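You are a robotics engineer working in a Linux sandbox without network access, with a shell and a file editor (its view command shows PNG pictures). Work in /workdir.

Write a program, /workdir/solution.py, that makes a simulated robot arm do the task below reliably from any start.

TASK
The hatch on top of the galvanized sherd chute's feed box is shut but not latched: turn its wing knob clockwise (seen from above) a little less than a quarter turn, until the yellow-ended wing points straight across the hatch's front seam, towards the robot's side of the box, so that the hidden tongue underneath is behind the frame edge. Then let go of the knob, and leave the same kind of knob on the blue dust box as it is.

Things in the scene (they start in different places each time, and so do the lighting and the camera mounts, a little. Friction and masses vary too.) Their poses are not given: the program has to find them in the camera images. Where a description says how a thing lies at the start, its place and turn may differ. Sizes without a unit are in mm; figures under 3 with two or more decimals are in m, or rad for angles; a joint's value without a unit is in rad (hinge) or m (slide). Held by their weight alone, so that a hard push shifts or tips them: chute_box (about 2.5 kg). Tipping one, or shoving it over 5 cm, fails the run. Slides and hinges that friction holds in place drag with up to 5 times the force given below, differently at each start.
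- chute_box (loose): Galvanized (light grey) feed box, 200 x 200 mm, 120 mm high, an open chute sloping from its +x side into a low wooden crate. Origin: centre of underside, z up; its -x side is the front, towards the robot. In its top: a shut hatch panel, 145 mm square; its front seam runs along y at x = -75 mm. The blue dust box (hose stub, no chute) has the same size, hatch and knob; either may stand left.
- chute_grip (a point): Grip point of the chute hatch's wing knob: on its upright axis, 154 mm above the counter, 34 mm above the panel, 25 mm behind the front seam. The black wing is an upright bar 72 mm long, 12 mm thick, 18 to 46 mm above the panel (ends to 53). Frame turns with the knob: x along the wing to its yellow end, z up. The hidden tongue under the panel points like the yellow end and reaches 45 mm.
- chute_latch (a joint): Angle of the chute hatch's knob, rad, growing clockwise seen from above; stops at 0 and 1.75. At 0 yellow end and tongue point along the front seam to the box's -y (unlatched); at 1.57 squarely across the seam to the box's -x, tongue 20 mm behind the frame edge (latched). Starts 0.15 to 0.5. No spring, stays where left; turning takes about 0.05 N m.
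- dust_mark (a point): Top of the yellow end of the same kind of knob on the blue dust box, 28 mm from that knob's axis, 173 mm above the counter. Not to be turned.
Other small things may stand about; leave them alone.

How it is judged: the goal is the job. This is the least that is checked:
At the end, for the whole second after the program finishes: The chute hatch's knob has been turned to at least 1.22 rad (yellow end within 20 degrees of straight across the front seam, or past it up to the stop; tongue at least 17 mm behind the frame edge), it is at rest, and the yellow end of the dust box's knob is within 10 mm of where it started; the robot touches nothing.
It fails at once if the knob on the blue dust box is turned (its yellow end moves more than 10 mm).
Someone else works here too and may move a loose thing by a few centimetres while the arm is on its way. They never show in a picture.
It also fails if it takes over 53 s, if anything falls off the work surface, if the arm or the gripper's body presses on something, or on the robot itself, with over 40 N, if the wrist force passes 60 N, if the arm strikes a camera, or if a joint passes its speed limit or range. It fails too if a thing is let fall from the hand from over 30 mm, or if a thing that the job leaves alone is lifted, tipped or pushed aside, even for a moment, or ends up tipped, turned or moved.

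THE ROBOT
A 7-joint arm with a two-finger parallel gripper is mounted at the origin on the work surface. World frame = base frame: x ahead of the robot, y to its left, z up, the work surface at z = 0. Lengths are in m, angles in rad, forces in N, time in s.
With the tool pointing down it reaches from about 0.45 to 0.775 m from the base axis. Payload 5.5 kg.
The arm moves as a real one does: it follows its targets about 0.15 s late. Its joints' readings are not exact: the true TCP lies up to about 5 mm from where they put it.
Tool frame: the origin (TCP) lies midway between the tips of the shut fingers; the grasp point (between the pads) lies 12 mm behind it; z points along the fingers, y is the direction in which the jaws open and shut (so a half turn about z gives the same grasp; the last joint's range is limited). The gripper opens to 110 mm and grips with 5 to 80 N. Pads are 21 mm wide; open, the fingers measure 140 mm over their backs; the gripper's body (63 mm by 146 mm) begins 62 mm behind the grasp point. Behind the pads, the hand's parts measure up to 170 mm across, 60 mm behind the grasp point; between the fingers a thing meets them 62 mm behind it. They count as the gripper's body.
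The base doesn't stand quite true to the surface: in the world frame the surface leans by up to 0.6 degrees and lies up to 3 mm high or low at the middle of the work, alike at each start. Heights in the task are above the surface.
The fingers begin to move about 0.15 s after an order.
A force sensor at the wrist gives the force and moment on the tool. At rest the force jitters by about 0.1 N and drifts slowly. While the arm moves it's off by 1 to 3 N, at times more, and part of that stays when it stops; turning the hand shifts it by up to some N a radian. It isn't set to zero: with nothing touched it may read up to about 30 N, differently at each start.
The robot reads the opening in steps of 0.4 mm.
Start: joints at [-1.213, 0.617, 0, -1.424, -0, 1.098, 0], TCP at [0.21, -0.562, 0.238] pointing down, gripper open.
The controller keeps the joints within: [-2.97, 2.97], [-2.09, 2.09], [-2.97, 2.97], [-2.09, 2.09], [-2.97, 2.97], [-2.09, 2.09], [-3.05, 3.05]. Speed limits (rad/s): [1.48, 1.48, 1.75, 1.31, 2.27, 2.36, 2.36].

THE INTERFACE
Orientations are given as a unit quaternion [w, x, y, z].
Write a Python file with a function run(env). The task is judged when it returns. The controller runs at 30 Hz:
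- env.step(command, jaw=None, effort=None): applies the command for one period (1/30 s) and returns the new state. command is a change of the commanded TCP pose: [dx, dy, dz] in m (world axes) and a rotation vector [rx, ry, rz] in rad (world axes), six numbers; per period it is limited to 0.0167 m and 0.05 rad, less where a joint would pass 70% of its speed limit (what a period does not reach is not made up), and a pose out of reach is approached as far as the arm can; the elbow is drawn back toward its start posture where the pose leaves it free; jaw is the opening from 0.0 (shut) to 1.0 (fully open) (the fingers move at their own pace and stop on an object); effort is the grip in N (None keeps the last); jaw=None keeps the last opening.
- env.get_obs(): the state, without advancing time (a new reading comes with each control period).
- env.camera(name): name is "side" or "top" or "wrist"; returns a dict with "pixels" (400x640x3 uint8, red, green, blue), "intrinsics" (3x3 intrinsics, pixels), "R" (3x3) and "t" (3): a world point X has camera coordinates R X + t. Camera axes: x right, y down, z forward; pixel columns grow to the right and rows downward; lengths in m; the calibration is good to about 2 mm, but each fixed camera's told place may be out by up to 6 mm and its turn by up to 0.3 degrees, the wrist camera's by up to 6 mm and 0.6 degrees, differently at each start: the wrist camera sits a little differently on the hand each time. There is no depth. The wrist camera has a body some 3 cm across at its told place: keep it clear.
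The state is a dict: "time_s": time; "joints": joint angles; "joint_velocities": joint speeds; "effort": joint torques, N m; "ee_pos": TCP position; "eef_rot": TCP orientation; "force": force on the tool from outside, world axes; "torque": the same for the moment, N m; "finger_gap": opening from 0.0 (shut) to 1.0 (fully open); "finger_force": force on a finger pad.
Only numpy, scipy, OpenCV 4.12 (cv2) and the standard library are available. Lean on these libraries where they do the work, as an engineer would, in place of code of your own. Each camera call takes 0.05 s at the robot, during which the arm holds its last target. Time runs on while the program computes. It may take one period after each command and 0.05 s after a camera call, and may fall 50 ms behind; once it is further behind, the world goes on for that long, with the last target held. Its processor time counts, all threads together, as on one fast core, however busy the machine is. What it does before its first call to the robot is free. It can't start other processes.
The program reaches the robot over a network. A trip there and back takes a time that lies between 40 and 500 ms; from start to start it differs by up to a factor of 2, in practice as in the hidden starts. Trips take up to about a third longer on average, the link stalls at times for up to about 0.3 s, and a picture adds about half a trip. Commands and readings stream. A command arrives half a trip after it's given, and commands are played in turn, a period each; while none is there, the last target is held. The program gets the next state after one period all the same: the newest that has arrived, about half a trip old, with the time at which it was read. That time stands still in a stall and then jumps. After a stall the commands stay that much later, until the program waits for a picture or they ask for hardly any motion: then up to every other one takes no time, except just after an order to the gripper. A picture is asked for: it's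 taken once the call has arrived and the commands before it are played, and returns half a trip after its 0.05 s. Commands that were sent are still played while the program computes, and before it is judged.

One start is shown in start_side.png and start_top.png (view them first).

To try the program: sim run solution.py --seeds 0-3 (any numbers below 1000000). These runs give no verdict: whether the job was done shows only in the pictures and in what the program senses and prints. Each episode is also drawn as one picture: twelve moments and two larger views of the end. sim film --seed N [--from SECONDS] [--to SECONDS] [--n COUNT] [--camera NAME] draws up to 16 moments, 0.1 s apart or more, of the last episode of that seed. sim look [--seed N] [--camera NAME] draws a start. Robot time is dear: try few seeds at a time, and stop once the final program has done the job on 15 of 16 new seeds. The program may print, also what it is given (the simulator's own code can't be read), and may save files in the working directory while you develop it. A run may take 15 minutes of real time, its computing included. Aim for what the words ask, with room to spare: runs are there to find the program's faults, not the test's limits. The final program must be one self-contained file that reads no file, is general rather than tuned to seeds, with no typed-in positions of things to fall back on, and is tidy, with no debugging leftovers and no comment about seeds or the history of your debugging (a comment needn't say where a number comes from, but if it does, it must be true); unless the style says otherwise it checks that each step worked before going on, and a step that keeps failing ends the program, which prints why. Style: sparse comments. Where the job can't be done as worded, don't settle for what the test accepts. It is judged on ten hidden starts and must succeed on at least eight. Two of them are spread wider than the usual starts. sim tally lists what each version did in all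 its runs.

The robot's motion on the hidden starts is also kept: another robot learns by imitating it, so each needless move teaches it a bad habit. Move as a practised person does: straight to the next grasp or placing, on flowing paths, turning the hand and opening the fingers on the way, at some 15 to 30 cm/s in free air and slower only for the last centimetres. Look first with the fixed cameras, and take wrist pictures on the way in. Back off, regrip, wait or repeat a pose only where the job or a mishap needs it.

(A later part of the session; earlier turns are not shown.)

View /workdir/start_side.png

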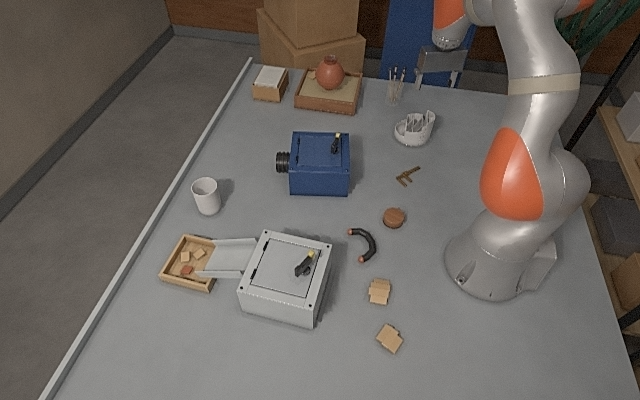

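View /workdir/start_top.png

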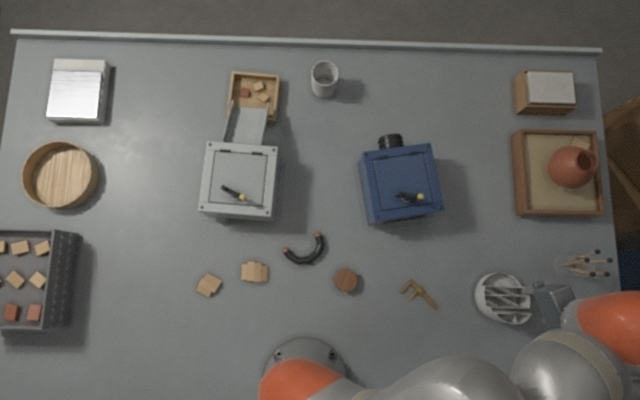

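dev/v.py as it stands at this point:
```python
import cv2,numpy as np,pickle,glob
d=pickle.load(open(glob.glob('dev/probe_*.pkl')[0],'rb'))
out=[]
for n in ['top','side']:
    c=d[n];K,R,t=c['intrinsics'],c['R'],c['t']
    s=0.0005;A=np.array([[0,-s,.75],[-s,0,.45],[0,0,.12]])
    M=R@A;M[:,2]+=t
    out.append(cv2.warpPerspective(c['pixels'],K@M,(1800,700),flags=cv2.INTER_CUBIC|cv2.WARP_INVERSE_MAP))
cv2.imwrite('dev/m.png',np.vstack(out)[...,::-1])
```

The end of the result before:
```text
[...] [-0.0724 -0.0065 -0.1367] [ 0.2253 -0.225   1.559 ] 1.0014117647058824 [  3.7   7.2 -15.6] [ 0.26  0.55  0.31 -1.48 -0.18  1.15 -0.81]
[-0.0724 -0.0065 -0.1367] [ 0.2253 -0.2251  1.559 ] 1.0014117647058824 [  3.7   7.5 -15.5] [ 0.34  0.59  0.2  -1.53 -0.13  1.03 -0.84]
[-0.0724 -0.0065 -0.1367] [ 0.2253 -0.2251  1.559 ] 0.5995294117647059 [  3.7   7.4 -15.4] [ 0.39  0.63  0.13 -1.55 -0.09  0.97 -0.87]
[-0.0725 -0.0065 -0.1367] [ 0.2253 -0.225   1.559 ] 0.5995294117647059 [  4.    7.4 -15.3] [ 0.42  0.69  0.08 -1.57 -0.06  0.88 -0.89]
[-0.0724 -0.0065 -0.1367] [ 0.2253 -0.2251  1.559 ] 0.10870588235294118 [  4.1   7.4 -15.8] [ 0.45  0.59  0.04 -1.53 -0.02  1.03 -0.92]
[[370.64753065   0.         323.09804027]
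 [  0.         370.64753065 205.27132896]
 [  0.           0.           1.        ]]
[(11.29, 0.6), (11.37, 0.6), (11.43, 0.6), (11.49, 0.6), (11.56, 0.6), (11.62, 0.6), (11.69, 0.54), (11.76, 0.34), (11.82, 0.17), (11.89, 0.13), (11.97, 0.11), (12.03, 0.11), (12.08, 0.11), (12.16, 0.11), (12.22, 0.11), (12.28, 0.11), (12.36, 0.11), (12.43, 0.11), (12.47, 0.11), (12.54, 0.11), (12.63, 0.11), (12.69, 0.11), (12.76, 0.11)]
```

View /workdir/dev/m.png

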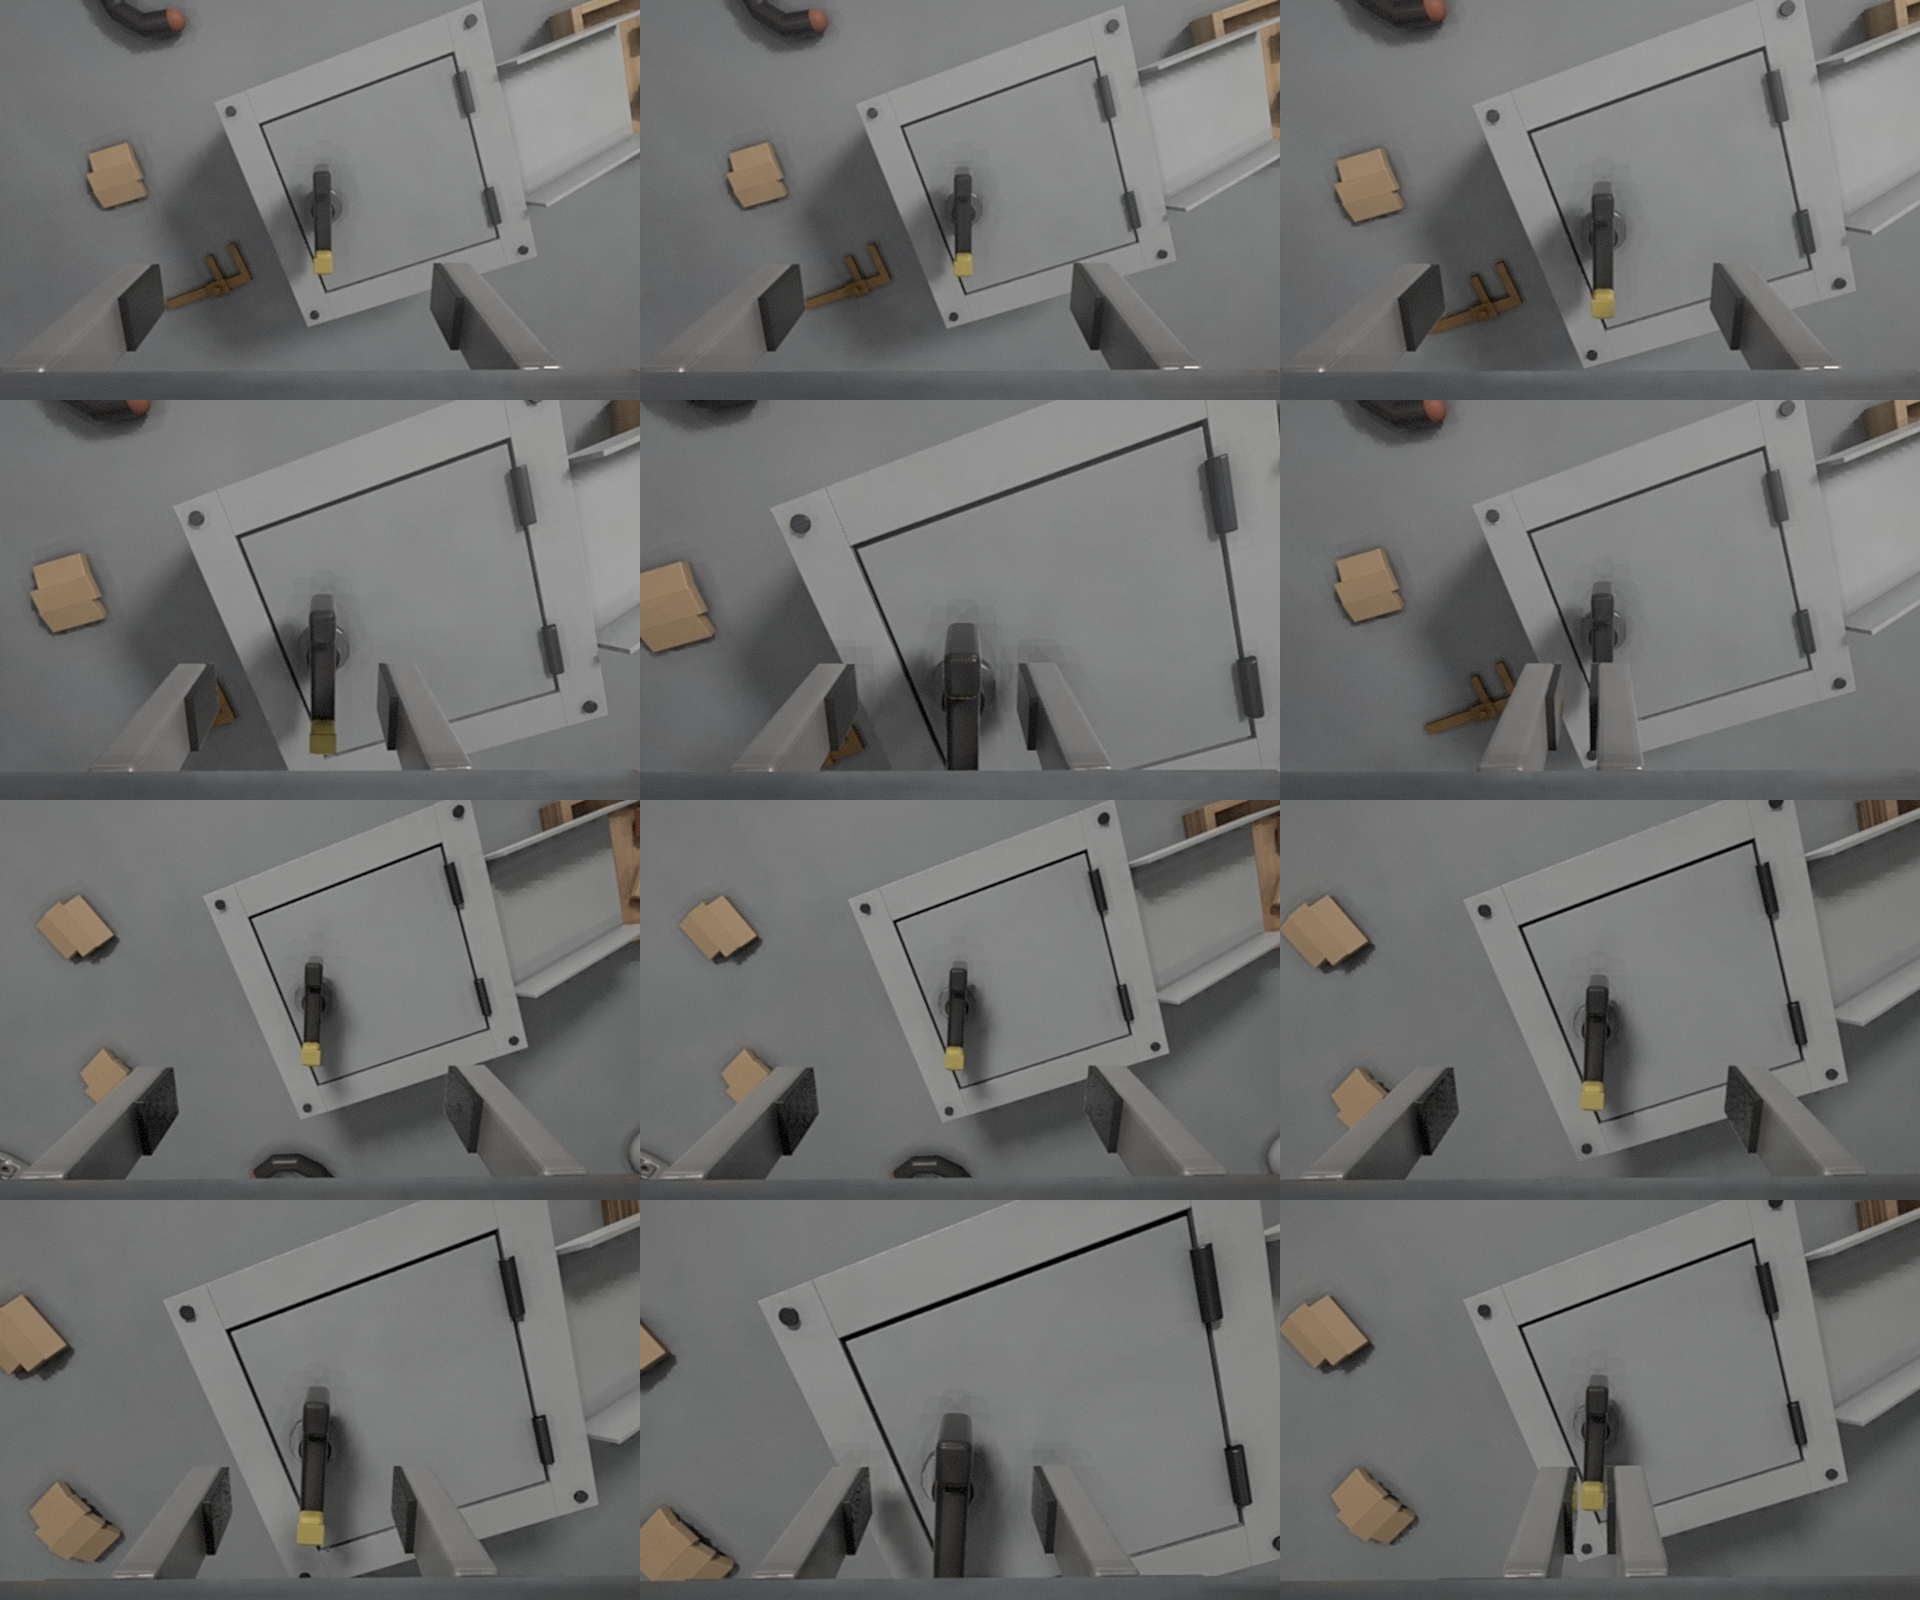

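```bash
cd /workdir; python3 - <<'E'
import cv2,numpy as np,pickle,glob
rows=[]
for f in sorted(glob.glob('dev/p2_*.pkl')):
    D=pickle.load(open(f,'rb'))
    im=D['w'][2][0]['pixels']
    im=(255*(im/180.).clip(0,1)**.7).astype(np.uint8)
    rows.append(np.hstack([cv2.resize(im[250:380,x:x+140],None,fx=6,fy=6,interpolation=cv2.INTER_CUBIC) for x in (60,410)]))
cv2.imwrite('dev/m.png',np.vstack(rows)[...,::-1])
E
```

View /workdir/dev/m.png

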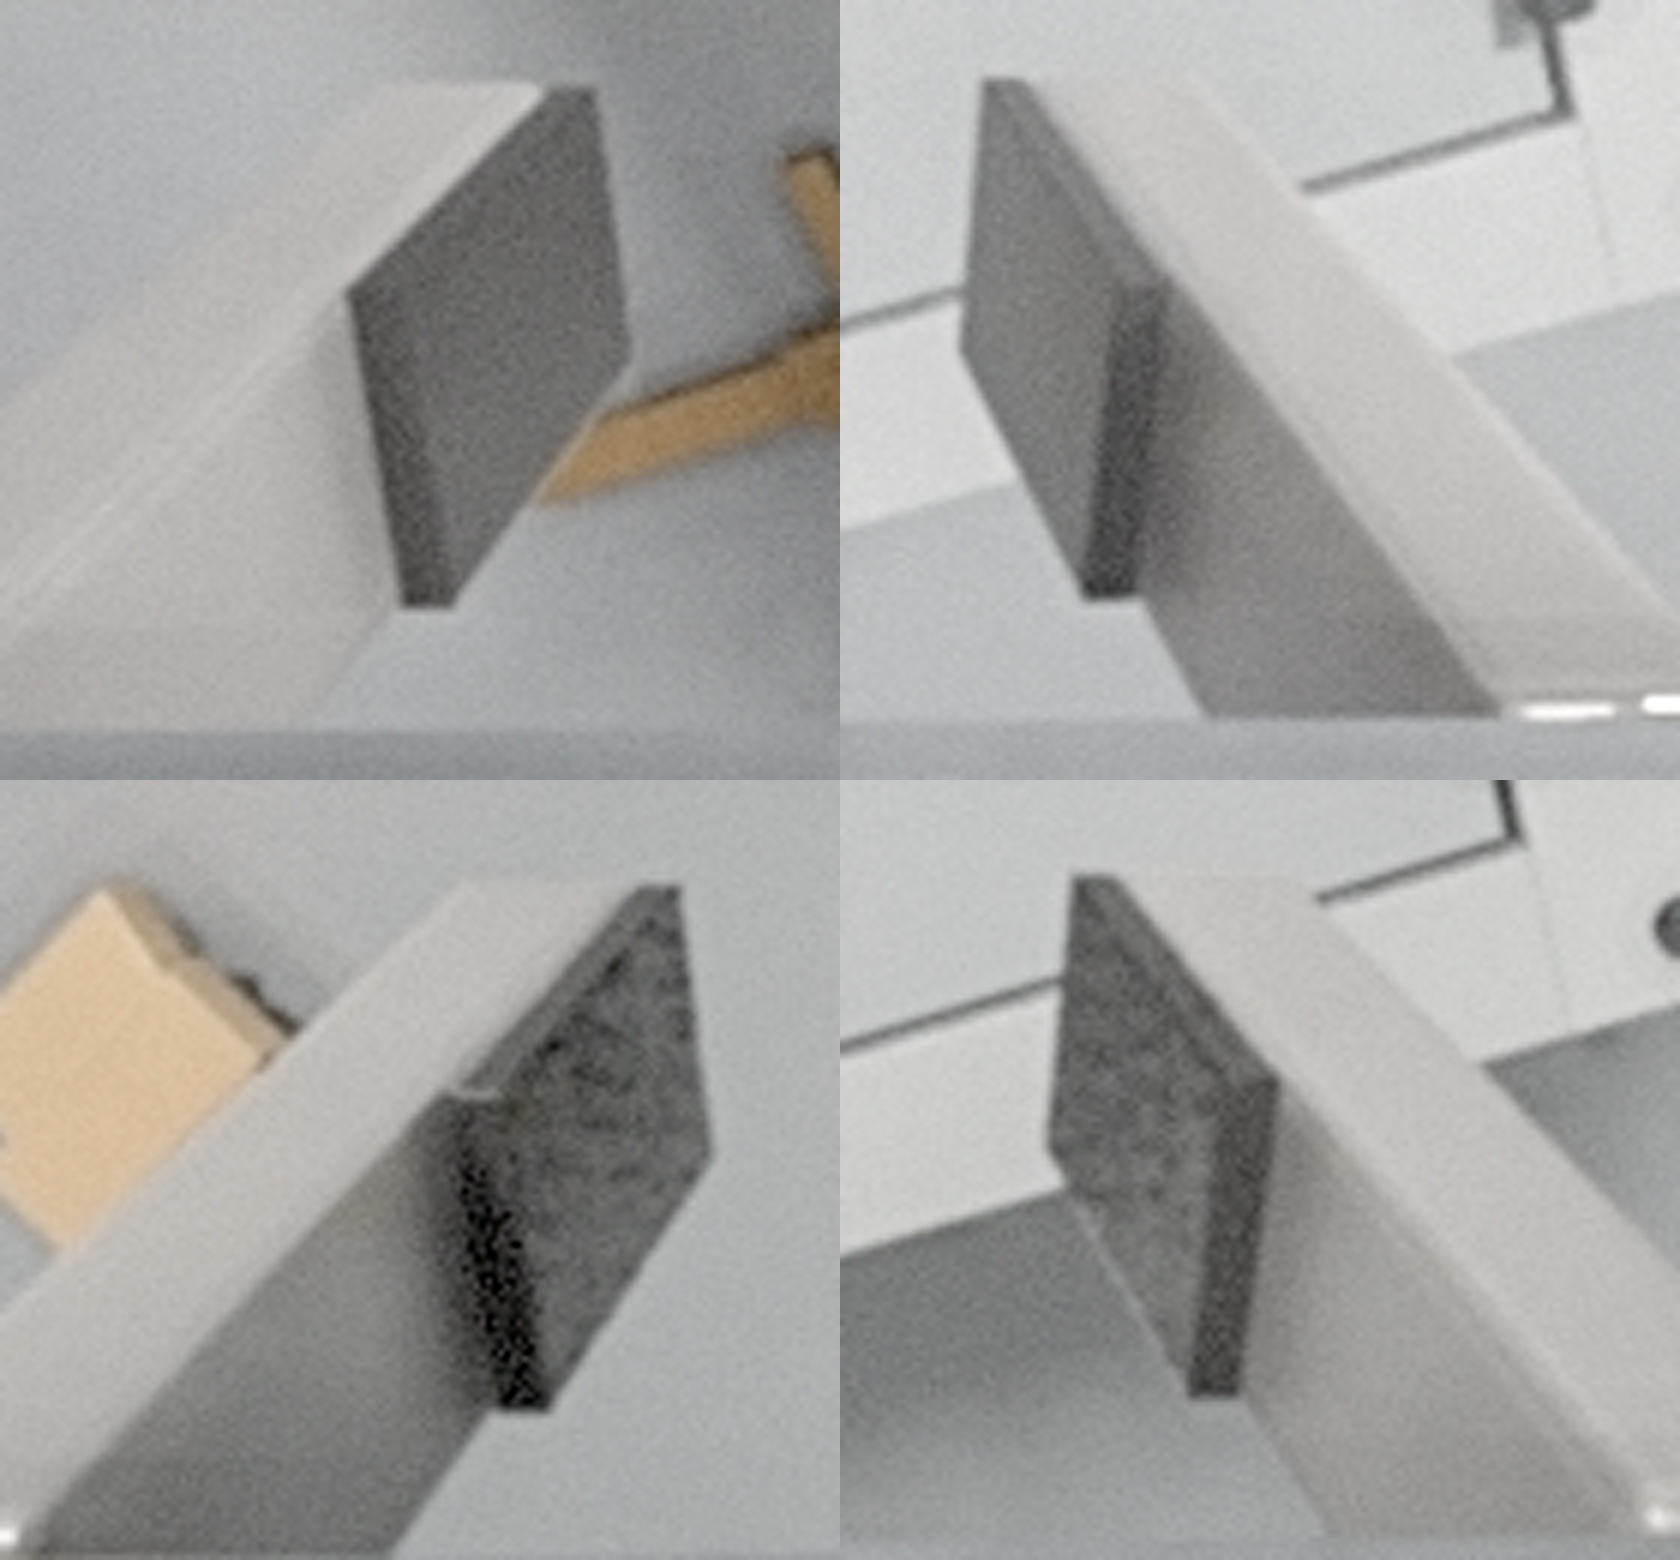

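```bash
cd /workdir; cat > dev/padfit.py <<'E'
import cv2,numpy as np,pickle,glob
from scipy.optimize import least_squares
from scipy.spatial.transform import Rotation as Rot
P=[([(548,86),(595,87),(632,360),(453,607),(402,607),(347,292)],[(1025,79),(984,79),(960,348),(1085,600),(1138,598),(1170,280)],0),
([(643,886),(681,886),(713,1157),(548,1412),(497,1411),(440,1095)],[(1113,877),(1073,877),(1048,1148),(1190,1397),(1240,1396),(1279,1077)],780)]
for f,(l,r,y0) in zip(sorted(glob.glob('dev/p2_*.pkl')),P):
    w,o,_=pickle.load(open(f,'rb'))['w'][2]
    uv=np.vstack([(np.array(l)-[0,y0]+.5)/6-.5+[60,250],(np.array(r)-[840,y0]+.5)/6-.5+[410,250]])
    R=Rot.from_quat(o['eef_rot'],scalar_first=True).as_matrix();c0=R.T@(-w['R'].T@w['t']-o['ee_pos']);R0=w['R']@R
    def res(x):
        W,L,T=x[6:9];g=.055
        h=np.array([(-W,g+T,0),(-W,g,0),(W,g,0),(W,g,-L),(W,g+T,-L),(-W,g+T,-L)]);X=np.vstack([h,h*[1,-1,1]])
        q=(X-c0-x[:3])@(Rot.from_rotvec(x[3:6]).as_matrix()@R0).T@w['intrinsics'].T
        return (q[:,:2]/q[:,2:]-uv).ravel()
    s=least_squares(res,[0]*6+[.0105,.025,.003]);print((s.x[:3]*1e3).round(1),np.degrees(s.x[3:6]).round(2),(s.x[6:]*1e3).round(2),s.fun.round(1),w['intrinsics'].ravel())
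E
python3 dev/padfit.py
```

```text
[-2.4 -3.6  1.1] [ 0.09 -0.28 -0.22] [10.34 26.03  2.89] [ 0.5  0.1 -0.1 -0.1  0.2 -0.1 -0.2  0.1  0.   0.2 -0.3 -0.   0.4 -0.1
 -0.  -0.  -0.1  0.5 -0.  -0.5 -0.6 -0.2  0.4  0.2] [370.64753065   0.         323.09804027   0.         370.64753065
 205.27132896   0.           0.           1.        ]
[-1.5  1.3  0.7] [-0.7   0.03 -0.41] [10.25 26.41  2.81] [-0.7  0.2  0.   0.1  0.5  0.3 -0.5 -0.3 -0.1 -0.   0.8 -0.2  0.2 -0.4
 -0.2 -0.3 -0.2 -0.1  0.2  0.  -0.   0.2 -0.   0.4] [370.64753065   0.         323.09804027   0.         370.64753065
 205.27132896   0.           0.           1.        ]
```

```bash
cd /workdir; cat > solution.py <<'E'
"""Latch the chute box's hatch by turning its wing knob across the front seam."""
from dataclasses import dataclass

import cv2
import numpy as np
from scipy.ndimage import gaussian_filter1d, map_coordinates
from scipy.optimize import least_squares
from scipy.spatial.transform import Rotation

RATE = 30

# Box frame, m. SEAM and SCREW are measured from the lid's centre.
LID_HEIGHT = 0.120
SEAM = 0.07375
SCREW = 0.090
KNOB = np.array([-0.050, 0.0, 0.0])
GRIP_HEIGHT = 0.034
MARK_HEIGHT = 0.050
MARK_RADIUS = 0.028
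WING_THICKNESS = 0.012
LATCHED = np.pi / 2
LATCH_TOLERANCE = 0.17

FULL_OPENING = 0.110
PAD_HALF_WIDTH, PAD_LENGTH, PAD_THICKNESS = 0.0103, 0.0262, 0.0029
GRASP_DEPTH = 0.012
GRIP_FORCE = 40.0

HOVER = 0.105
MIN_RADIUS = 0.52
ATTEMPTS = 3
UP = np.array([0.0, 0.0, 1.0])


class Failure(Exception):
    pass


def rot_z(angle):
    c, s = np.cos(angle), np.sin(angle)
    return np.array([[c, -s, 0], [s, c, 0], [0, 0, 1]])


def wrap(angle):
    return (angle + np.pi) % (2 * np.pi) - np.pi


@dataclass
class Hatch:
    centre: np.ndarray
    yaw: float
    latch: float = None

    @property
    def knob(self):
        return self.centre + rot_z(self.yaw) @ KNOB

    def wing_heading(self, latch):
        return self.yaw - np.pi / 2 - latch


class View:
    """A picture with its calibration: camera coordinates are R X + t."""

    def __init__(self, shot):
        self.rgb = np.asarray(shot["pixels"])
        self.K, self.R, self.t = (np.asarray(shot[k], float) for k in ("intrinsics", "R", "t"))
        self.shade = np.log(cv2.cvtColor(self.rgb, cv2.COLOR_RGB2GRAY).astype(np.float32) + 15)

    def project(self, points):
        q = (points @ self.R.T + self.t) @ self.K.T
        return q[..., :2] / q[..., 2:]

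    def rectify(self, image, centre, half, cell):
        """Resample a level patch; also returns the map from (column, row, 1) to the world."""
        grid = np.array([[cell, 0, centre[0] - half[0]], [0, cell, centre[1] - half[1]], [0, 0, centre[2]]])
        homography = self.K @ (self.R @ grid + np.outer(self.t, UP))
        pixels_per_cell = cell * self.K[0, 0] / (self.R @ centre + self.t)[2]
        image = cv2.GaussianBlur(image, (0, 0), 0.4 * pixels_per_cell)
        size = tuple(int(2 * h / cell) + 1 for h in half)
        flags = cv2.INTER_LINEAR | cv2.WARP_INVERSE_MAP
        return cv2.warpPerspective(image, homography, size, flags=flags, borderMode=cv2.BORDER_REPLICATE), grid


def outline(corners, count):
    """Points along a closed polygon, each paired with one slightly further along its side."""
    start, side = corners[:, None], (np.roll(corners, -1, 0) - corners)[:, None]
    share = np.linspace(0.12, 0.88, count)[:, None]
    return np.stack([(start + (share + d) * side).reshape(-1, 3) for d in (0, 0.01)])


def normals_of(pairs):
    along = pairs[1] - pairs[0]
    return np.c_[along[:, 1], -along[:, 0]] / np.linalg.norm(along, axis=1)[:, None]


def fit_outline(view, model, prior_sigma, response, threshold, reaches):
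    """Fit model(x) -> pixel pairs to the peaks of response; returns x and which points agree."""
    x = np.zeros(len(prior_sigma))
    rows, columns = view.shade.shape
    for reach in reaches:
        pairs = model(x)
        points, normals = pairs[0], normals_of(pairs)
        offsets = np.arange(-reach - 8, reach + 8.1, 0.25)
        probes = points[:, None] + offsets[:, None] * normals[:, None]
        profiles = map_coordinates(view.shade, [probes[..., 1], probes[..., 0]], order=1, mode="nearest")
        score = np.where(np.abs(offsets) <= reach, response(profiles), -1)
        found = points + offsets[score.argmax(1), None] * normals
        seen = (score.max(1) > threshold) & np.all((found > 4) & (found < [columns - 5, rows - 5]), 1)

        def misfit(x):
            return np.sum((model(x)[0] - found) * normals, 1)

        x = least_squares(lambda x: np.r_[misfit(x)[seen], 0.5 * x / prior_sigma], x, loss="cauchy",
                          f_scale=0.7, x_scale=prior_sigma, max_nfev=12, ftol=1e-4).x
    return x, seen & (np.abs(misfit(x)) < 1.5)


def rising_edge(profiles):
    return 4 * gaussian_filter1d(profiles, 3, order=1)


def dark_line(profiles):
    smooth = gaussian_filter1d(profiles, 5)
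    depth = np.minimum(np.roll(smooth, 24, 1), np.roll(smooth, -24, 1)) - smooth
    curvature = 100 * gaussian_filter1d(profiles, 7, order=2)
    return np.where(depth > 0.08, curvature, 0)


def calibrate_on_pads(view, tool_position, tool_rotation, opening):
    """The wrist camera's mounting error, as a (rotation, shift) of camera coordinates, or None."""
    w, inner, outer, back = PAD_HALF_WIDTH, opening / 2, opening / 2 + PAD_THICKNESS, -PAD_LENGTH
    pad = np.array([(-w, outer, 0), (-w, inner, 0), (w, inner, 0),
                    (w, inner, back), (w, outer, back), (-w, outer, back)])
    pairs = np.concatenate([outline(pad, 7), outline(pad[::-1] * [1, -1, 1], 7)], 1)
    pairs = (pairs @ tool_rotation.T + tool_position) @ view.R.T + view.t
    pivot = pairs[0].mean(0)

    def pixels(points):
        return points[..., :2] / points[..., 2:] * view.K[0, 0] + view.K[:2, 2]

    steps = np.arange(-0.010, 0.0101, 0.001)
    shifts = np.stack(np.meshgrid(steps, steps, steps[::2]), -1).reshape(-1, 3)
    uv = pixels(pairs[0] + shifts[:, None]).astype(np.float32)
    smooth = cv2.GaussianBlur(view.shade, (0, 0), 1.5)
    gradient = cv2.remap(np.dstack(np.gradient(smooth)[::-1]), uv, None, cv2.INTER_LINEAR)
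    contrast = np.einsum("snk,nk->sn", gradient, normals_of(pixels(pairs)))
    shift = shifts[np.clip(contrast, -0.03, 0.08).sum(1).argmax()]

    def correction(x):
        rotation = Rotation.from_rotvec(x[3:]).as_matrix()
        return rotation, pivot - rotation @ pivot + shift + x[:3]

    def model(x):
        rotation, offset = correction(x)
        return pixels(pairs @ rotation.T + offset)

    x, agree = fit_outline(view, model, np.array([0.004] * 3 + [0.004] * 3), rising_edge, 0.04, (4, 2))
    return correction(x) if agree.reshape(2, -1).mean(1).min() > 0.4 else None


def match_lid(view, centre, half, yaws):
    """Best match of the seam and screws on a lid that is not blue, or None."""
    cell = 0.003
    shade, grid = view.rectify(view.shade, centre, half, cell)
    lines = np.minimum(cv2.morphologyEx(shade, cv2.MORPH_BLACKHAT, np.ones((5, 5))), 0.2)
    rgb = view.rectify(view.rgb, centre, half, cell)[0].astype(np.float32)
    blueness = (rgb[..., 2] - rgb[..., 0]) / (rgb.sum(2) + 1)
    margin = 43
    blue = cv2.blur(blueness - np.median(blueness), (60, 60))[margin:-margin, margin:-margin] > 0.035
    ticks = np.arange(-margin, margin + 1, dtype=np.float32) * cell
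    cells = np.stack(np.meshgrid(ticks, ticks), -1)
    best, hatch = 0.25, None
    for yaw in yaws:
        local = np.abs(cells @ rot_z(yaw)[:2, :2])
        template = (np.exp(-0.5 * ((np.maximum(local[..., 0], local[..., 1]) - SEAM) / cell) ** 2)
                    + np.exp(-0.5 * np.sum((local - SCREW) ** 2, -1) / 0.004 ** 2))
        scores = cv2.matchTemplate(lines, template.astype(np.float32), cv2.TM_CCOEFF_NORMED)
        _, score, _, (column, row) = cv2.minMaxLoc(np.where(blue, 0, scores))
        if score > best:
            best, hatch = score, Hatch(grid @ [column + margin, row + margin, 1], yaw)
    return hatch


def fit_seam(view, guess, height_sigma):
    """Refine a hatch's pose on its seam, or None if too little of the seam agrees."""
    pairs = outline(SEAM * np.array([(1, 1, 0), (-1, 1, 0), (-1, -1, 0), (1, -1, 0)]), 30)

    def model(x):
        return view.project(pairs @ rot_z(guess.yaw + x[3]).T + guess.centre + x[:3])

    x, agree = fit_outline(view, model, np.array([0.02, 0.02, height_sigma, 0.2]), dark_line, 0.08, (12, 5, 3))
    per_side = agree.reshape(2, 2, -1).sum(2)
    if per_side.max(0).min() < 8 or per_side.sum() < 30:
        return None
    return Hatch(guess.centre + x[:3], guess.yaw + x[3])


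def read_latch(view, hatch):
    """The knob's angle, from its yellow end, or None."""
    centre = hatch.knob + MARK_HEIGHT * UP
    patch, grid = view.rectify(view.rgb, centre, (0.05, 0.05), 0.001)
    yellow = cv2.inRange(cv2.cvtColor(patch, cv2.COLOR_RGB2HSV), (21, 70, 45), (38, 255, 255))
    _, _, stats, centroids = cv2.connectedComponentsWithStats(yellow)
    best, latch = 40, None
    for area, centroid in zip(stats[1:, cv2.CC_STAT_AREA], centroids[1:]):
        dx, dy, _ = grid @ [*centroid, 1] - centre
        angle = wrap(hatch.wing_heading(0) - np.arctan2(dy, dx))
        if area > best and abs(np.hypot(dx, dy) - MARK_RADIUS) < 0.012 and -0.4 < angle < 2.1:
            best, latch = area, angle
    return latch


def survey(env):
    """Find the chute hatch with a fixed camera."""
    for name in ("top", "side", "top"):
        view = View(env.camera(name))
        lid = match_lid(view, np.array([0.6, 0, LID_HEIGHT]), (0.39, 0.69), np.radians(np.arange(-45, 45, 3)))
        if lid is None:
            continue
        # The lid is square: the knob tells which side is its front.
        for quarter in (0, 1, -1):
            hatch = Hatch(lid.centre, lid.yaw + quarter * np.pi / 2)
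            hatch.latch = read_latch(view, hatch)
            if hatch.latch is not None:
                return hatch
    raise Failure("the fixed cameras do not show the chute hatch")


def progress(duration, ramp):
    """Share of a path covered at each period: steady speed between two smooth ramps."""
    count = int(np.ceil((duration + ramp) * RATE))
    times = (np.arange(count) + 0.5) / RATE
    speed = np.sin(np.pi / 2 * np.minimum(np.minimum(times, times[::-1]) / ramp, 1)) ** 2
    return np.cumsum(speed) / speed.sum()


class Arm:
    """Keeps the commanded pose of a downward tool: its position and the heading of its x axis."""

    def __init__(self, env):
        self.env = env
        self.correction = None
        self.adopt(env.get_obs())

    def adopt(self, state):
        self.state = state
        self.position = np.array(state["ee_pos"], float)
        self.rotation = Rotation.from_quat(np.roll(state["eef_rot"], -1))
        x_axis = self.rotation.apply([1, 0, 0])
        self.heading = np.arctan2(x_axis[1], x_axis[0]) % (2 * np.pi)

    @property
    def opening(self):
        return self.state["finger_gap"] * FULL_OPENING

    def step(self, position, heading, jaw=None):
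        rotation = Rotation.from_euler("xz", [np.pi, heading])
        command = np.r_[position - self.position, (rotation * self.rotation.inv()).as_rotvec()]
        self.state = self.env.step(command, jaw=jaw, effort=None if jaw is None else GRIP_FORCE)
        self.position, self.rotation, self.heading = position, rotation, heading

    def hold(self, seconds, jaw=None):
        for i in range(round(seconds * RATE)):
            self.step(self.position, self.heading, None if i else jaw)

    def follow(self, poses, force_limit):
        """Play the poses; stops and returns False if the wrist force changes by more than the limit."""
        rest = np.array(self.state["force"])
        for position, heading in poses:
            self.step(position, heading)
            if np.linalg.norm(self.state["force"] - rest) > force_limit:
                return False
        return True

    def sweep(self, controls, heading, speed, ramp, force_limit=np.inf):
        """Move along a cubic Bezier curve from here, turning the hand on the way."""
        u = np.linspace(0, 1, 200)[:, None]
        curve = np.hstack([(1 - u) ** 3, 3 * u * (1 - u) ** 2, 3 * u ** 2 * (1 - u), u ** 3]) @ [self.position, *controls]
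        length = np.r_[0, np.cumsum(np.linalg.norm(np.diff(curve, axis=0), axis=1))]
        turn = heading - self.heading
        share = progress(max(length[-1] / speed, abs(turn) / 0.9, ramp), ramp)
        path = np.transpose([np.interp(share * length[-1], length, axis) for axis in curve.T])
        return self.follow(zip(path, self.heading + share * turn), force_limit)

    def rise(self, height):
        self.sweep([np.r_[self.position[:2], height]] * 3, self.heading, 0.2, 0.35)

    def look(self):
        """A wrist picture with the camera's mounting error taken out, or None."""
        view = View(self.env.camera("wrist"))
        self.state = self.env.get_obs()
        if self.correction is None:
            self.correction = calibrate_on_pads(view, self.position, self.rotation.as_matrix(), self.opening)
            if self.correction is None:
                return None
        rotation, shift = self.correction
        view.R, view.t = rotation @ view.R, rotation @ view.t + shift
        return view


def grasp_heading(hatch):
    """Tool x along the wing, towards the yellow end unless the last joint's range forbids it."""
    neutral = np.arctan2(hatch.knob[1], hatch.knob[0]) + np.pi
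    offset = (hatch.wing_heading(hatch.latch) - neutral + np.pi / 2) % (2 * np.pi) - np.pi / 2
    return neutral + (offset if offset < 2.75 else offset - np.pi)


def approach(arm, hatch):
    start, goal = arm.position, hatch.knob + HOVER * UP
    controls = [start + share * (goal - start) + 0.04 * UP for share in (1 / 3, 2 / 3)]
    for point in controls:
        point[:2] *= max(1, MIN_RADIUS / np.hypot(*point[:2]))
    if not arm.sweep([*controls, goal], grasp_heading(hatch), 0.28, 0.7, force_limit=25):
        raise Failure("the hand met something on the way to the knob")
    arm.hold(0.13)


def inspect(arm, expected):
    """Measure the hatch and its knob from above."""
    for attempt in range(ATTEMPTS):
        if attempt:
            arm.rise(arm.position[2] + 0.04)
            arm.hold(0.7)
            arm.adopt(arm.state)
        view = arm.look()
        lid = view and match_lid(view, expected.centre, (0.2, 0.2), expected.yaw + np.radians(np.arange(-21, 22, 3)))
        hatch = lid and fit_seam(view, lid, 0.01)
        if hatch:
            hatch.latch = read_latch(view, hatch)
            if hatch.latch is not None:
                return hatch
    raise Failure("the wrist camera does not show the hatch and its knob")


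def grasp(arm, hatch):
    """Grip the wing; returns the hatch as seen with the wing in hand, or None."""
    goal = hatch.knob + (GRIP_HEIGHT - GRASP_DEPTH) * UP
    above = np.r_[goal[:2], (arm.position[2] + hatch.knob[2] + MARK_HEIGHT) / 2]
    heading = arm.heading + wrap(2 * (hatch.wing_heading(hatch.latch) - arm.heading)) / 2
    if not arm.sweep([above, above, goal], heading, 0.13, 0.5, force_limit=12):
        print("The fingers met something on the way down.")
        return None
    arm.hold(0.6, jaw=0.0)
    held = fit_seam(arm.look(), hatch, 0.001)
    for _ in range(RATE):
        if arm.opening < WING_THICKNESS + 0.004:
            break
        arm.hold(1 / RATE)
    if abs(arm.opening - WING_THICKNESS) > 0.004:
        print(f"The fingers shut to {arm.opening * 1000:.0f} mm, which is not the wing.")
        return None
    if held is None or np.linalg.norm((held.knob - arm.position)[:2]) > 0.008:
        print("The grip is not on the knob's axis.")
        return None
    return held


def turn(arm, hatch):
    """Swing the hand about the knob's axis until the wing lies across the seam."""
    angle = (hatch.wing_heading(LATCHED) - arm.heading - np.pi / 4) % np.pi - 3 * np.pi / 4
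    lever, heading = arm.position - hatch.knob, arm.heading
    poses = [(hatch.knob + rot_z(a) @ lever, heading + a) for a in angle * progress(max(abs(angle), 0.4), 0.4)]
    if not arm.follow(poses, force_limit=30):
        print("The knob resisted the turn.")
    arm.hold(0.1)


def release(arm, hatch):
    arm.hold(0.27, jaw=1.0)
    arm.rise(hatch.knob[2] + HOVER)
    arm.hold(0.1)


def latch_hatch(env):
    arm = Arm(env)
    hatch = survey(env)
    approach(arm, hatch)
    hatch = inspect(arm, hatch)
    print(f"Knob found at {hatch.latch:.2f} rad.")
    for _ in range(ATTEMPTS):
        held = grasp(arm, hatch)
        if held:
            turn(arm, held)
        release(arm, hatch)
        before, hatch = hatch, inspect(arm, hatch)
        if arm.opening < FULL_OPENING / 2:
            raise Failure("the gripper did not open")
        shift = np.linalg.norm((hatch.centre - before.centre)[:2])
        print(f"Knob now at {hatch.latch:.2f} rad; the box shifted by {shift * 1000:.1f} mm.")
        if hatch.latch > LATCHED - LATCH_TOLERANCE:
            return
    raise Failure(f"the knob is not across the seam after {ATTEMPTS} tries")


def run(env):
    try:
        latch_hatch(env)
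        print("The hatch is latched.")
    except Failure as reason:
        print(f"Stopped: {reason}.")
E
cat > dev/off.py <<'E'
import sys;sys.path.insert(0,'.')
from solution import *
import pickle,glob,time
cv2.setNumThreads(1)
np.set_printoptions(precision=4,suppress=True)
class E:
    def __init__(s,c):s.c=c
    def camera(s,n):return s.c
for f in sorted(glob.glob('dev/p2_*.pkl')):
    D=pickle.load(open(f,'rb'));t=time.process_time()
    h=survey(E(D['top']));print(h,time.process_time()-t)
    cor=None
    for w,o,p in D['w'][1:]:
        v=View(w);t=time.process_time()
        c=calibrate_on_pads(v,p,Rotation.from_quat(np.roll(o['eef_rot'],-1)).as_matrix(),o['finger_gap']*.11);t1=time.process_time()
        cor=cor or c
        v.R,v.t=cor[0]@v.R,cor[0]@v.t+cor[1]
        l=match_lid(v,h.centre,(.2,.2),h.yaw+np.radians(np.arange(-21,22,3)));t2=time.process_time()
        s=l and fit_seam(v,l,.01);t3=time.process_time()
        print(p[2],c and (c[0]@[0,.03,.15]+c[1]-[0,.03,.15],np.degrees(Rotation.from_matrix(c[0]).as_rotvec())),s and (s.knob,round(s.yaw,4),read_latch(v,s)),np.array([t1-t,t2-t1,t3-t2]))
c=pickle.load(open(glob.glob('dev/probe_*.pkl')[0],'rb'))
print('side',survey(E(c['side'])));c=c['top']
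for i in range(8,20):
    c['pixels']=cv2.imread(f'pics/look_{i}.png')[...,::-1].copy()
    try:print(survey(E(c)))
    except Failure as e:print(e)
E
OMP_NUM_THREADS=1 python3 dev/off.py
```

```text
Hatch(centre=array([ 0.528, -0.21 ,  0.12 ]), yaw=np.float64(-0.10471975511965978), latch=np.float64(0.334041483743464)) 0.06467073499999998
0.27 (array([-0.0042,  0.0024,  0.0001]), array([ 0.051 , -0.2919, -0.1384])) (array([ 0.4852, -0.2208,  0.1256]), np.float64(-0.0958), np.float64(0.3625659276813691)) [0.0361 0.0181 0.0103]
0.22 (array([-0.0043,  0.0024,  0.0001]), array([ 0.0301, -0.1343, -0.2248])) (array([ 0.4852, -0.2203,  0.1256]), np.float64(-0.0941), np.float64(0.36353670343777544)) [0.024  0.0162 0.0094]
0.19 (array([-0.0043,  0.0024,  0.0001]), array([ 0.0575, -0.5137, -0.2001])) (array([ 0.4851, -0.2199,  0.1257]), np.float64(-0.0946), np.float64(0.35842857516382187)) [0.0234 0.0164 0.0093]
0.145 (array([-0.0043,  0.0024,  0.0001]), array([ 0.1868, -0.2214, -0.2288])) (array([ 0.4852, -0.2192,  0.1253]), np.float64(-0.0959), None) [0.023  0.0168 0.0096]
0.22 (array([-0.0046,  0.0028,  0.001 ]), array([ 0.0921, -0.9258,  0.4436])) (array([ 0.4851, -0.2201,  0.1259]), np.float64(-0.0965), None) [0.0233 0.0162 0.0091]
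Hatch(centre=array([0.564, 0.27 , 0.12 ]), yaw=np.float64(0.15707963267948966), latch=np.float64(0.39407938951176913)) 0.054374491000000025
0.27 (array([ 0.0016,  0.0034, -0.0005]), array([-0.2851, -0.136 , -0.3704])) (array([0.5115, 0.2588, 0.1217]), np.float64(0.1702), np.float64(0.38387529053362535)) [0.0238 0.0158 0.0082]
0.22 (array([ 0.0016,  0.0035, -0.0005]), array([-0.1557, -0.2887, -0.2893])) (array([0.5115, 0.2587, 0.1217]), np.float64(0.1716), np.float64(0.3837504866535393)) [0.0243 0.0158 0.0081]
0.19 (array([ 0.0016,  0.0034, -0.0003]), array([-0.0809, -0.4183, -0.2263])) (array([0.5114, 0.2587, 0.1218]), np.float64(0.1716), np.float64(0.38969329062299085)) [0.0235 0.0162 0.0088]
0.145 (array([ 0.0016,  0.0034, -0.0004]), array([-0.0564, -0.3924, -0.2453])) (array([0.5114, 0.2587, 0.1218]), np.float64(0.1715), None) [0.0238 0.0166 0.0092]
0.22 (array([0.0017, 0.0038, 0.0003]), array([-0.0887,  0.0215, -0.048 ])) (array([0.5114, 0.2587, 0.1218]), np.float64(0.171), np.float64(0.3791089816969011)) [0.0229 0.0162 0.0084]
side Hatch(centre=array([0.555, 0.273, 0.12 ]), yaw=np.float64(0.15707963267948966), latch=np.float64(0.34183885092827726))
Hatch(centre=array([0.564, 0.27 , 0.12 ]), yaw=np.float64(0.15707963267948966), latch=np.float64(0.3919477146450192))
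Hatch(centre=array([ 0.534, -0.222,  0.12 ]), yaw=np.float64(-0.05235987755982989), latch=np.float64(0.38178710844097274))
Hatch(centre=array([0.537, 0.213, 0.12 ]), yaw=np.float64(0.05235987755982989), latch=np.float64(0.31218178424195475))
Hatch(centre=array([ 0.474, -0.252,  0.12 ]), yaw=np.float64(0.2617993877991494), latch=np.float64(0.3031427224987997))
Hatch(centre=array([0.639, 0.246, 0.12 ]), yaw=np.float64(-0.5235987755982988), latch=np.float64(0.1346462818432741))
Hatch(centre=array([ 0.591, -0.264,  0.12 ]), yaw=np.float64(-0.4188790204786391), latch=np.float64(0.4669532771312932))
Hatch(centre=array([0.486, 0.291, 0.12 ]), yaw=np.float64(0.0), latch=np.float64(0.32841543503894055))
Hatch(centre=array([ 0.468, -0.168,  0.12 ]), yaw=np.float64(-0.05235987755982989), latch=np.float64(0.28577071882493676))
Hatch(centre=array([0.603, 0.414, 0.12 ]), yaw=np.float64(-0.15707963267948966), latch=np.float64(0.27997740798896853))
Hatch(centre=array([ 0.534, -0.267,  0.12 ]), yaw=np.float64(-0.2617993877991494), latch=np.float64(0.32988644034491177))
Hatch(centre=array([0.537, 0.183, 0.12 ]), yaw=np.float64(-0.3665191429188092), latch=np.float64(0.14034584062011302))
the fixed cameras do not show the chute hatch
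```

```bash
cd /workdir; for s in $(seq 12 51); do sim look --seed $s --camera top; done | tail -1
cat > dev/off2.py <<'E'
import sys;sys.path.insert(0,'.')
from solution import *
import pickle,glob
c=pickle.load(open(glob.glob('dev/probe_*.pkl')[0],'rb'))['top']
out=[]
for i in range(8,60):
    c['pixels']=cv2.imread(f'pics/look_{i}.png')[...,::-1].copy();v=View(c)
    l=match_lid(v, np.array([0.6, 0, LID_HEIGHT]), (0.39, 0.69), np.radians(np.arange(-45, 45, 3)))
    a=l and read_latch(v,l)
    print(i-8,l and (l.centre[:2].round(3),round(float(l.yaw),2)),a)
    if a is None:
        out.append(c['pixels']);
        sh,_=v.rectify(v.shade,np.array([0.6, 0, LID_HEIGHT]), (0.39, 0.69),.003)
        ln=np.minimum(cv2.morphologyEx(sh, cv2.MORPH_BLACKHAT, np.ones((5, 5))), 0.2)
        out[-1]=np.hstack([out[-1],cv2.resize(np.dstack([(ln.T[::-1,::-1]*1250).astype(np.uint8)]*3),(700,400))])
cv2.imwrite('dev/m.png',np.vstack(out[:5])[...,::-1])
E
python3 dev/off2.py
```

View /workdir/dev/m.png

```text
picture: /workdir/pics/look_59.png
0 (array([0.564, 0.27 ]), 0.16) 0.3919477146450192
1 (array([ 0.534, -0.222]), -0.05) 0.38178710844097274
2 (array([0.537, 0.213]), 0.05) 0.31218178424195475
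3 (array([ 0.474, -0.252]), 0.26) 0.3031427224987997
4 (array([0.639, 0.246]), -0.52) 0.1346462818432741
5 (array([ 0.591, -0.264]), -0.42) 0.4669532771312932
6 (array([0.486, 0.291]), 0.0) 0.32841543503894055
7 (array([ 0.468, -0.168]), -0.05) 0.28577071882493676
8 (array([0.603, 0.414]), -0.16) 0.27997740798896853
9 (array([ 0.534, -0.267]), -0.26) 0.32988644034491177
10 (array([0.537, 0.183]), -0.37) 0.14034584062011302
11 (array([0.786, 0.456]), 0.0) None
12 (array([ 0.447, -0.231]), -0.31) 0.4723949668876033
13 (array([ 0.474, -0.348]), 0.05) 0.38695957515498325
14 (array([ 0.504, -0.198]), 0.47) 0.7232579767891743
15 (array([0.549, 0.225]), -0.73) 0.21233285765988663
16 (array([ 0.591, -0.288]), -0.47) 0.3233360801085663
17 (array([0.543, 0.222]), -0.05) 0.3414763705075279
18 (array([ 0.534, -0.297]), -0.21) 0.42082429655615794
19 (array([ 0.51 , -0.189]), 0.1) 0.3048206699040854
20 (array([ 0.612, -0.369]), 0.16) None
21 (array([0.492, 0.186]), -0.21) 0.33243294941564905
22 (array([ 0.537, -0.285]), -0.31) 0.3892205932161832
23 (array([0.51 , 0.216]), 0.0) 0.4287433239870868
24 (array([ 0.48 , -0.282]), -0.42) 0.49329704021336385
25 (array([0.543, 0.078]), 0.1) 0.43587191287955296
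26 (array([0.489, 0.231]), 0.16) 0.45488267015392436
27 (array([ 0.594, -0.294]), -0.16) 0.32269817291714276
28 (array([0.576, 0.324]), -0.05) 0.294824772031391
29 (array([0.48 , 0.105]), -0.05) 0.271548805720943
30 (array([0.42 , 0.357]), 0.0) 0.2592658424282295
31 (array([0.81 , 0.492]), -0.05) None
32 (array([ 0.576, -0.279]), 0.05) 0.41492293799942637
33 (array([ 0.657, -0.24 ]), -0.05) 0.6240054883254249
34 (array([0.51 , 0.399]), -0.21) 0.19506776913077006
35 (array([ 0.414, -0.363]), -0.1) 0.27737712006836857
36 (array([0.633, 0.234]), -0.26) 0.2841728483737809
37 (array([ 0.543, -0.231]), 0.26) 0.29752774195457476
38 (array([0.576, 0.306]), -0.05) 0.4714492427474015
39 (array([ 0.552, -0.144]), -0.26) 0.34222042741818015
40 (array([ 0.516, -0.162]), -0.52) 0.2617993877991487
41 (array([0.576, 0.18 ]), 0.42) 0.5623468291815237
42 (array([0.516, 0.27 ]), -0.1) 0.44118537382903256
43 (array([0.573, 0.177]), 0.05) 0.3217093788069141
44 (array([0.615, 0.255]), 0.31) 0.4464020023698976
45 (array([0.531, 0.138]), 0.05) 0.3596809421977696
46 (array([0.507, 0.183]), -0.21) 0.3263758974803821
47 (array([0.57 , 0.252]), 0.1) 0.3155385449795274
48 (array([0.537, 0.144]), 0.05) 0.5225943214431847
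49 (array([0.558, 0.204]), 0.21) 0.23281851617507465
50 (array([0.609, 0.237]), 0.16) 0.38379868592020916
51 (array([ 0.504, -0.351]), -0.31) 0.392804816763892
```

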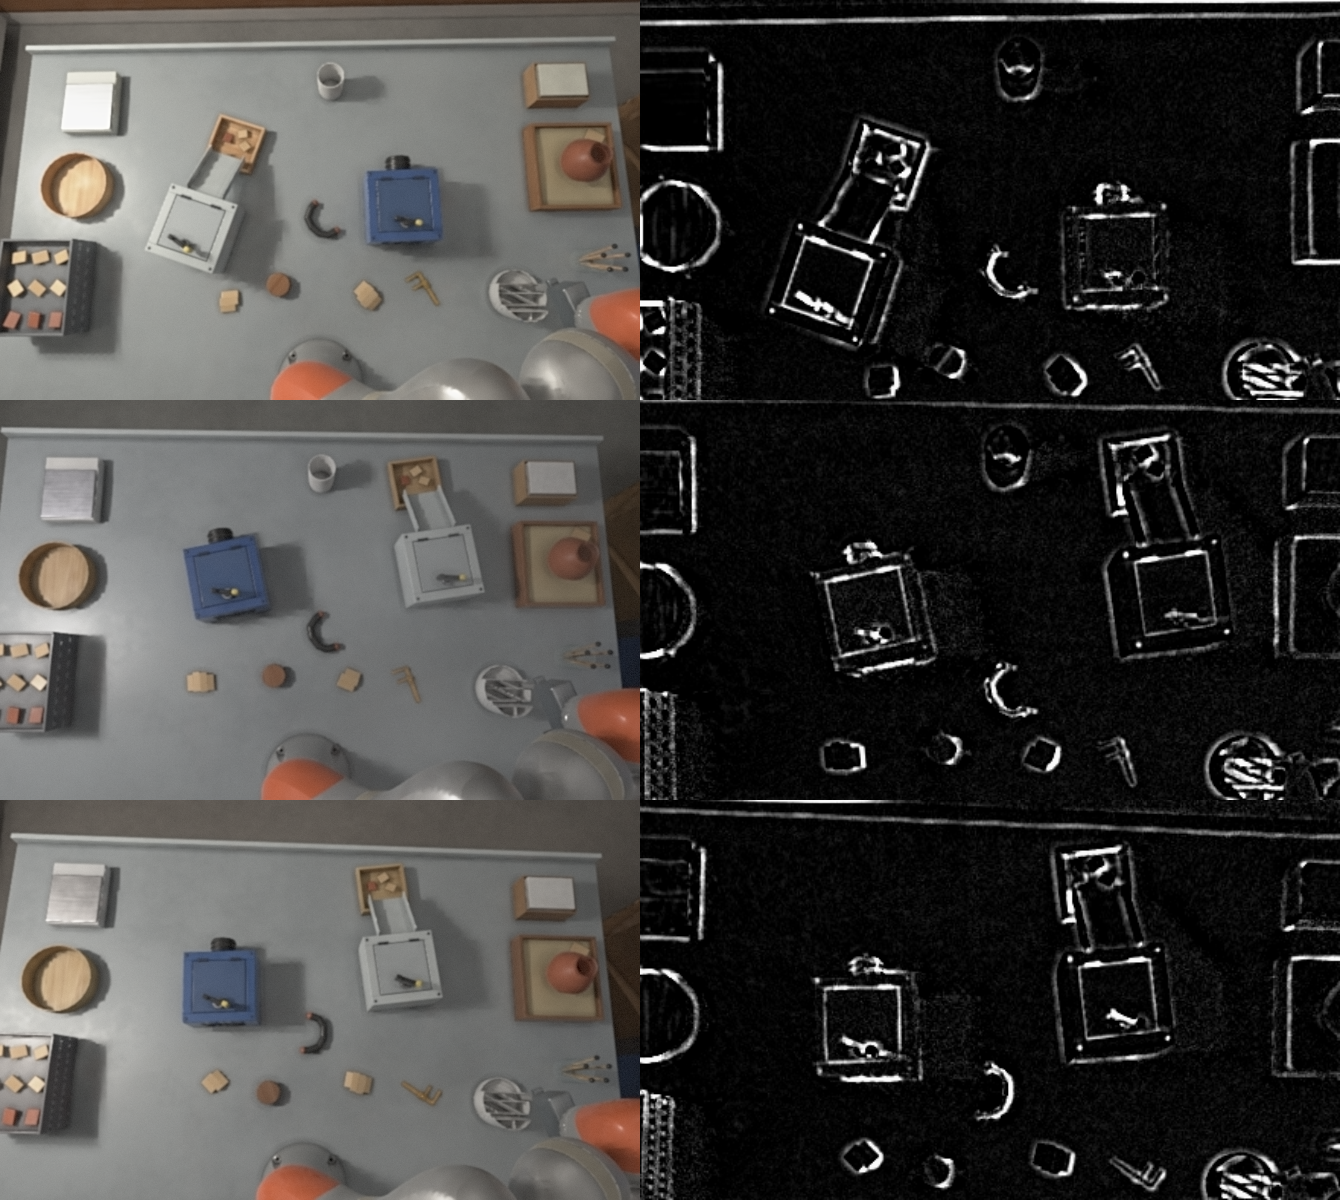

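```bash
cd /workdir; cat > dev/off3.py <<'E'
import sys;sys.path.insert(0,'.')
import re
src=open('solution.py').read().replace("    return hatch\n\n\ndef fit_seam","    return hatch,best\n\n\ndef fit_seam");exec(src)
import pickle,glob
c=pickle.load(open(glob.glob('dev/probe_*.pkl')[0],'rb'))['top']
for i in [0,1,4,11,20,31,14,33]:
    c['pixels']=cv2.imread(f'pics/look_{i+8}.png')[...,::-1].copy();v=View(c)
    for z in [.06,.09,.12,.15,.18]:
        l,b=match_lid(v, np.array([0.6, 0, z]), (0.39, 0.69), np.radians(np.arange(-45, 45, 3)))
        print(i,z,l.centre.round(3),round(float(l.yaw),2),round(b,2),read_latch(v,l))
c['pixels']=cv2.imread(f'pics/look_28.png')[...,::-1].copy()
print(cv2.cvtColor(c['pixels'],cv2.COLOR_RGB2HSV)[174:181,459:466].transpose(2,0,1))
E
python3 dev/off3.py
```

```text
0 0.06 [0.579 0.285 0.06 ] 0.21 0.44 0.6317641303194672
0 0.09 [0.57  0.279 0.09 ] 0.16 0.6 0.39739447886439283
0 0.12 [0.564 0.27  0.12 ] 0.16 0.62 0.3919477146450192
0 0.15 [0.555 0.264 0.15 ] 0.16 0.46 0.25396634164352294
0 0.18 [ 0.858 -0.534  0.18 ] 0.0 0.37 None
1 0.06 [ 0.546 -0.234  0.06 ] -0.05 0.57 0.5019476186417213
1 0.09 [ 0.54  -0.228  0.09 ] -0.05 0.62 0.4482736323766767
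1 0.12 [ 0.534 -0.222  0.12 ] -0.05 0.5 0.38178710844097274
1 0.15 [0.849 0.477 0.15 ] 0.05 0.38 None
1 0.18 [0.831 0.462 0.18 ] 0.05 0.4 None
4 0.06 [0.654 0.258 0.06 ] -0.52 0.64 0.22490758580879344
4 0.09 [0.648 0.252 0.09 ] -0.52 0.58 0.22341435463327963
4 0.12 [0.639 0.246 0.12 ] -0.52 0.41 0.1346462818432741
4 0.15 [0.783 0.438 0.15 ] -0.05 0.39 None
4 0.18 [0.771 0.423 0.18 ] -0.05 0.39 None
11 0.06 [0.444 0.336 0.06 ] -0.31 0.59 0.2847171183068147
11 0.09 [0.441 0.327 0.09 ] -0.31 0.53 0.23732623409457343
11 0.12 [0.786 0.456 0.12 ] 0.0 0.37 None
11 0.15 [0.858 0.441 0.15 ] 0.0 0.38 None
11 0.18 [ 0.852 -0.324  0.18 ] 0.0 0.37 None
20 0.06 [ 0.63  -0.387  0.06 ] 0.16 0.54 None
20 0.09 [ 0.621 -0.378  0.09 ] 0.16 0.59 None
20 0.12 [ 0.612 -0.369  0.12 ] 0.16 0.48 None
20 0.15 [0.801 0.492 0.15 ] 0.0 0.37 None
20 0.18 [0.795 0.477 0.18 ] 0.0 0.38 None
31 0.06 [ 0.618 -0.267  0.06 ] 0.1 0.56 0.5247990596281378
31 0.09 [ 0.609 -0.261  0.09 ] 0.1 0.51 0.4520929665141731
31 0.12 [0.81  0.492 0.12 ] -0.05 0.38 None
31 0.15 [0.792 0.477 0.15 ] -0.05 0.4 None
31 0.18 [0.777 0.462 0.18 ] -0.05 0.4 None
14 0.06 [ 0.513 -0.207  0.06 ] 0.47 0.5 0.7420091961907378
14 0.09 [ 0.507 -0.201  0.09 ] 0.47 0.6 0.6688009525090335
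14 0.12 [ 0.504 -0.198  0.12 ] 0.47 0.57 0.7232579767891743
14 0.15 [ 0.498 -0.192  0.15 ] 0.47 0.39 0.6354391090919163
14 0.18 [0.81  0.465 0.18 ] -0.05 0.37 None
33 0.06 [ 0.681 -0.249  0.06 ] -0.05 0.37 0.7501747212552878
33 0.09 [ 0.666 -0.246  0.09 ] -0.05 0.51 0.6552159747861133
33 0.12 [ 0.657 -0.24   0.12 ] -0.05 0.67 0.6240054883254249
33 0.15 [ 0.648 -0.234  0.15 ] -0.05 0.65 0.5966394957847223
33 0.18 [ 0.639 -0.228  0.18 ] -0.05 0.44 0.5694014863207295
[[[ 23  23  23  24  25  25  25]
  [ 23  24  23  24  24  24  25]
  [ 24  23  23  23  24  23  23]
  [ 24  24  23  23  23  23  24]
  [ 23  23  23  23  24  24  24]
  [ 23  24  23  24  23  23  24]
  [ 25  24  23  24  25  26  27]]

 [[ 29  38  46  47  47  39  27]
  [ 46  51  57  59  59  53  40]
  [ 56  61  65  68  68  62  48]
  [ 61  61  65  73  69  62  52]
  [ 57  61  64  69  65  56  47]
  [ 52  56  58  62  58  50  40]
  [ 35  41  45  49  44  37  27]]

 [[116 121 128 131 126 124 122]
  [112 131 143 147 139 131 120]
  [109 138 152 151 143 131 123]
  [104 141 156 151 145 131 117]
  [ 98 130 143 140 137 128 114]
  [ 89 110 119 119 118 113 103]
  [ 88 100 102 105  99  97  96]]]
```

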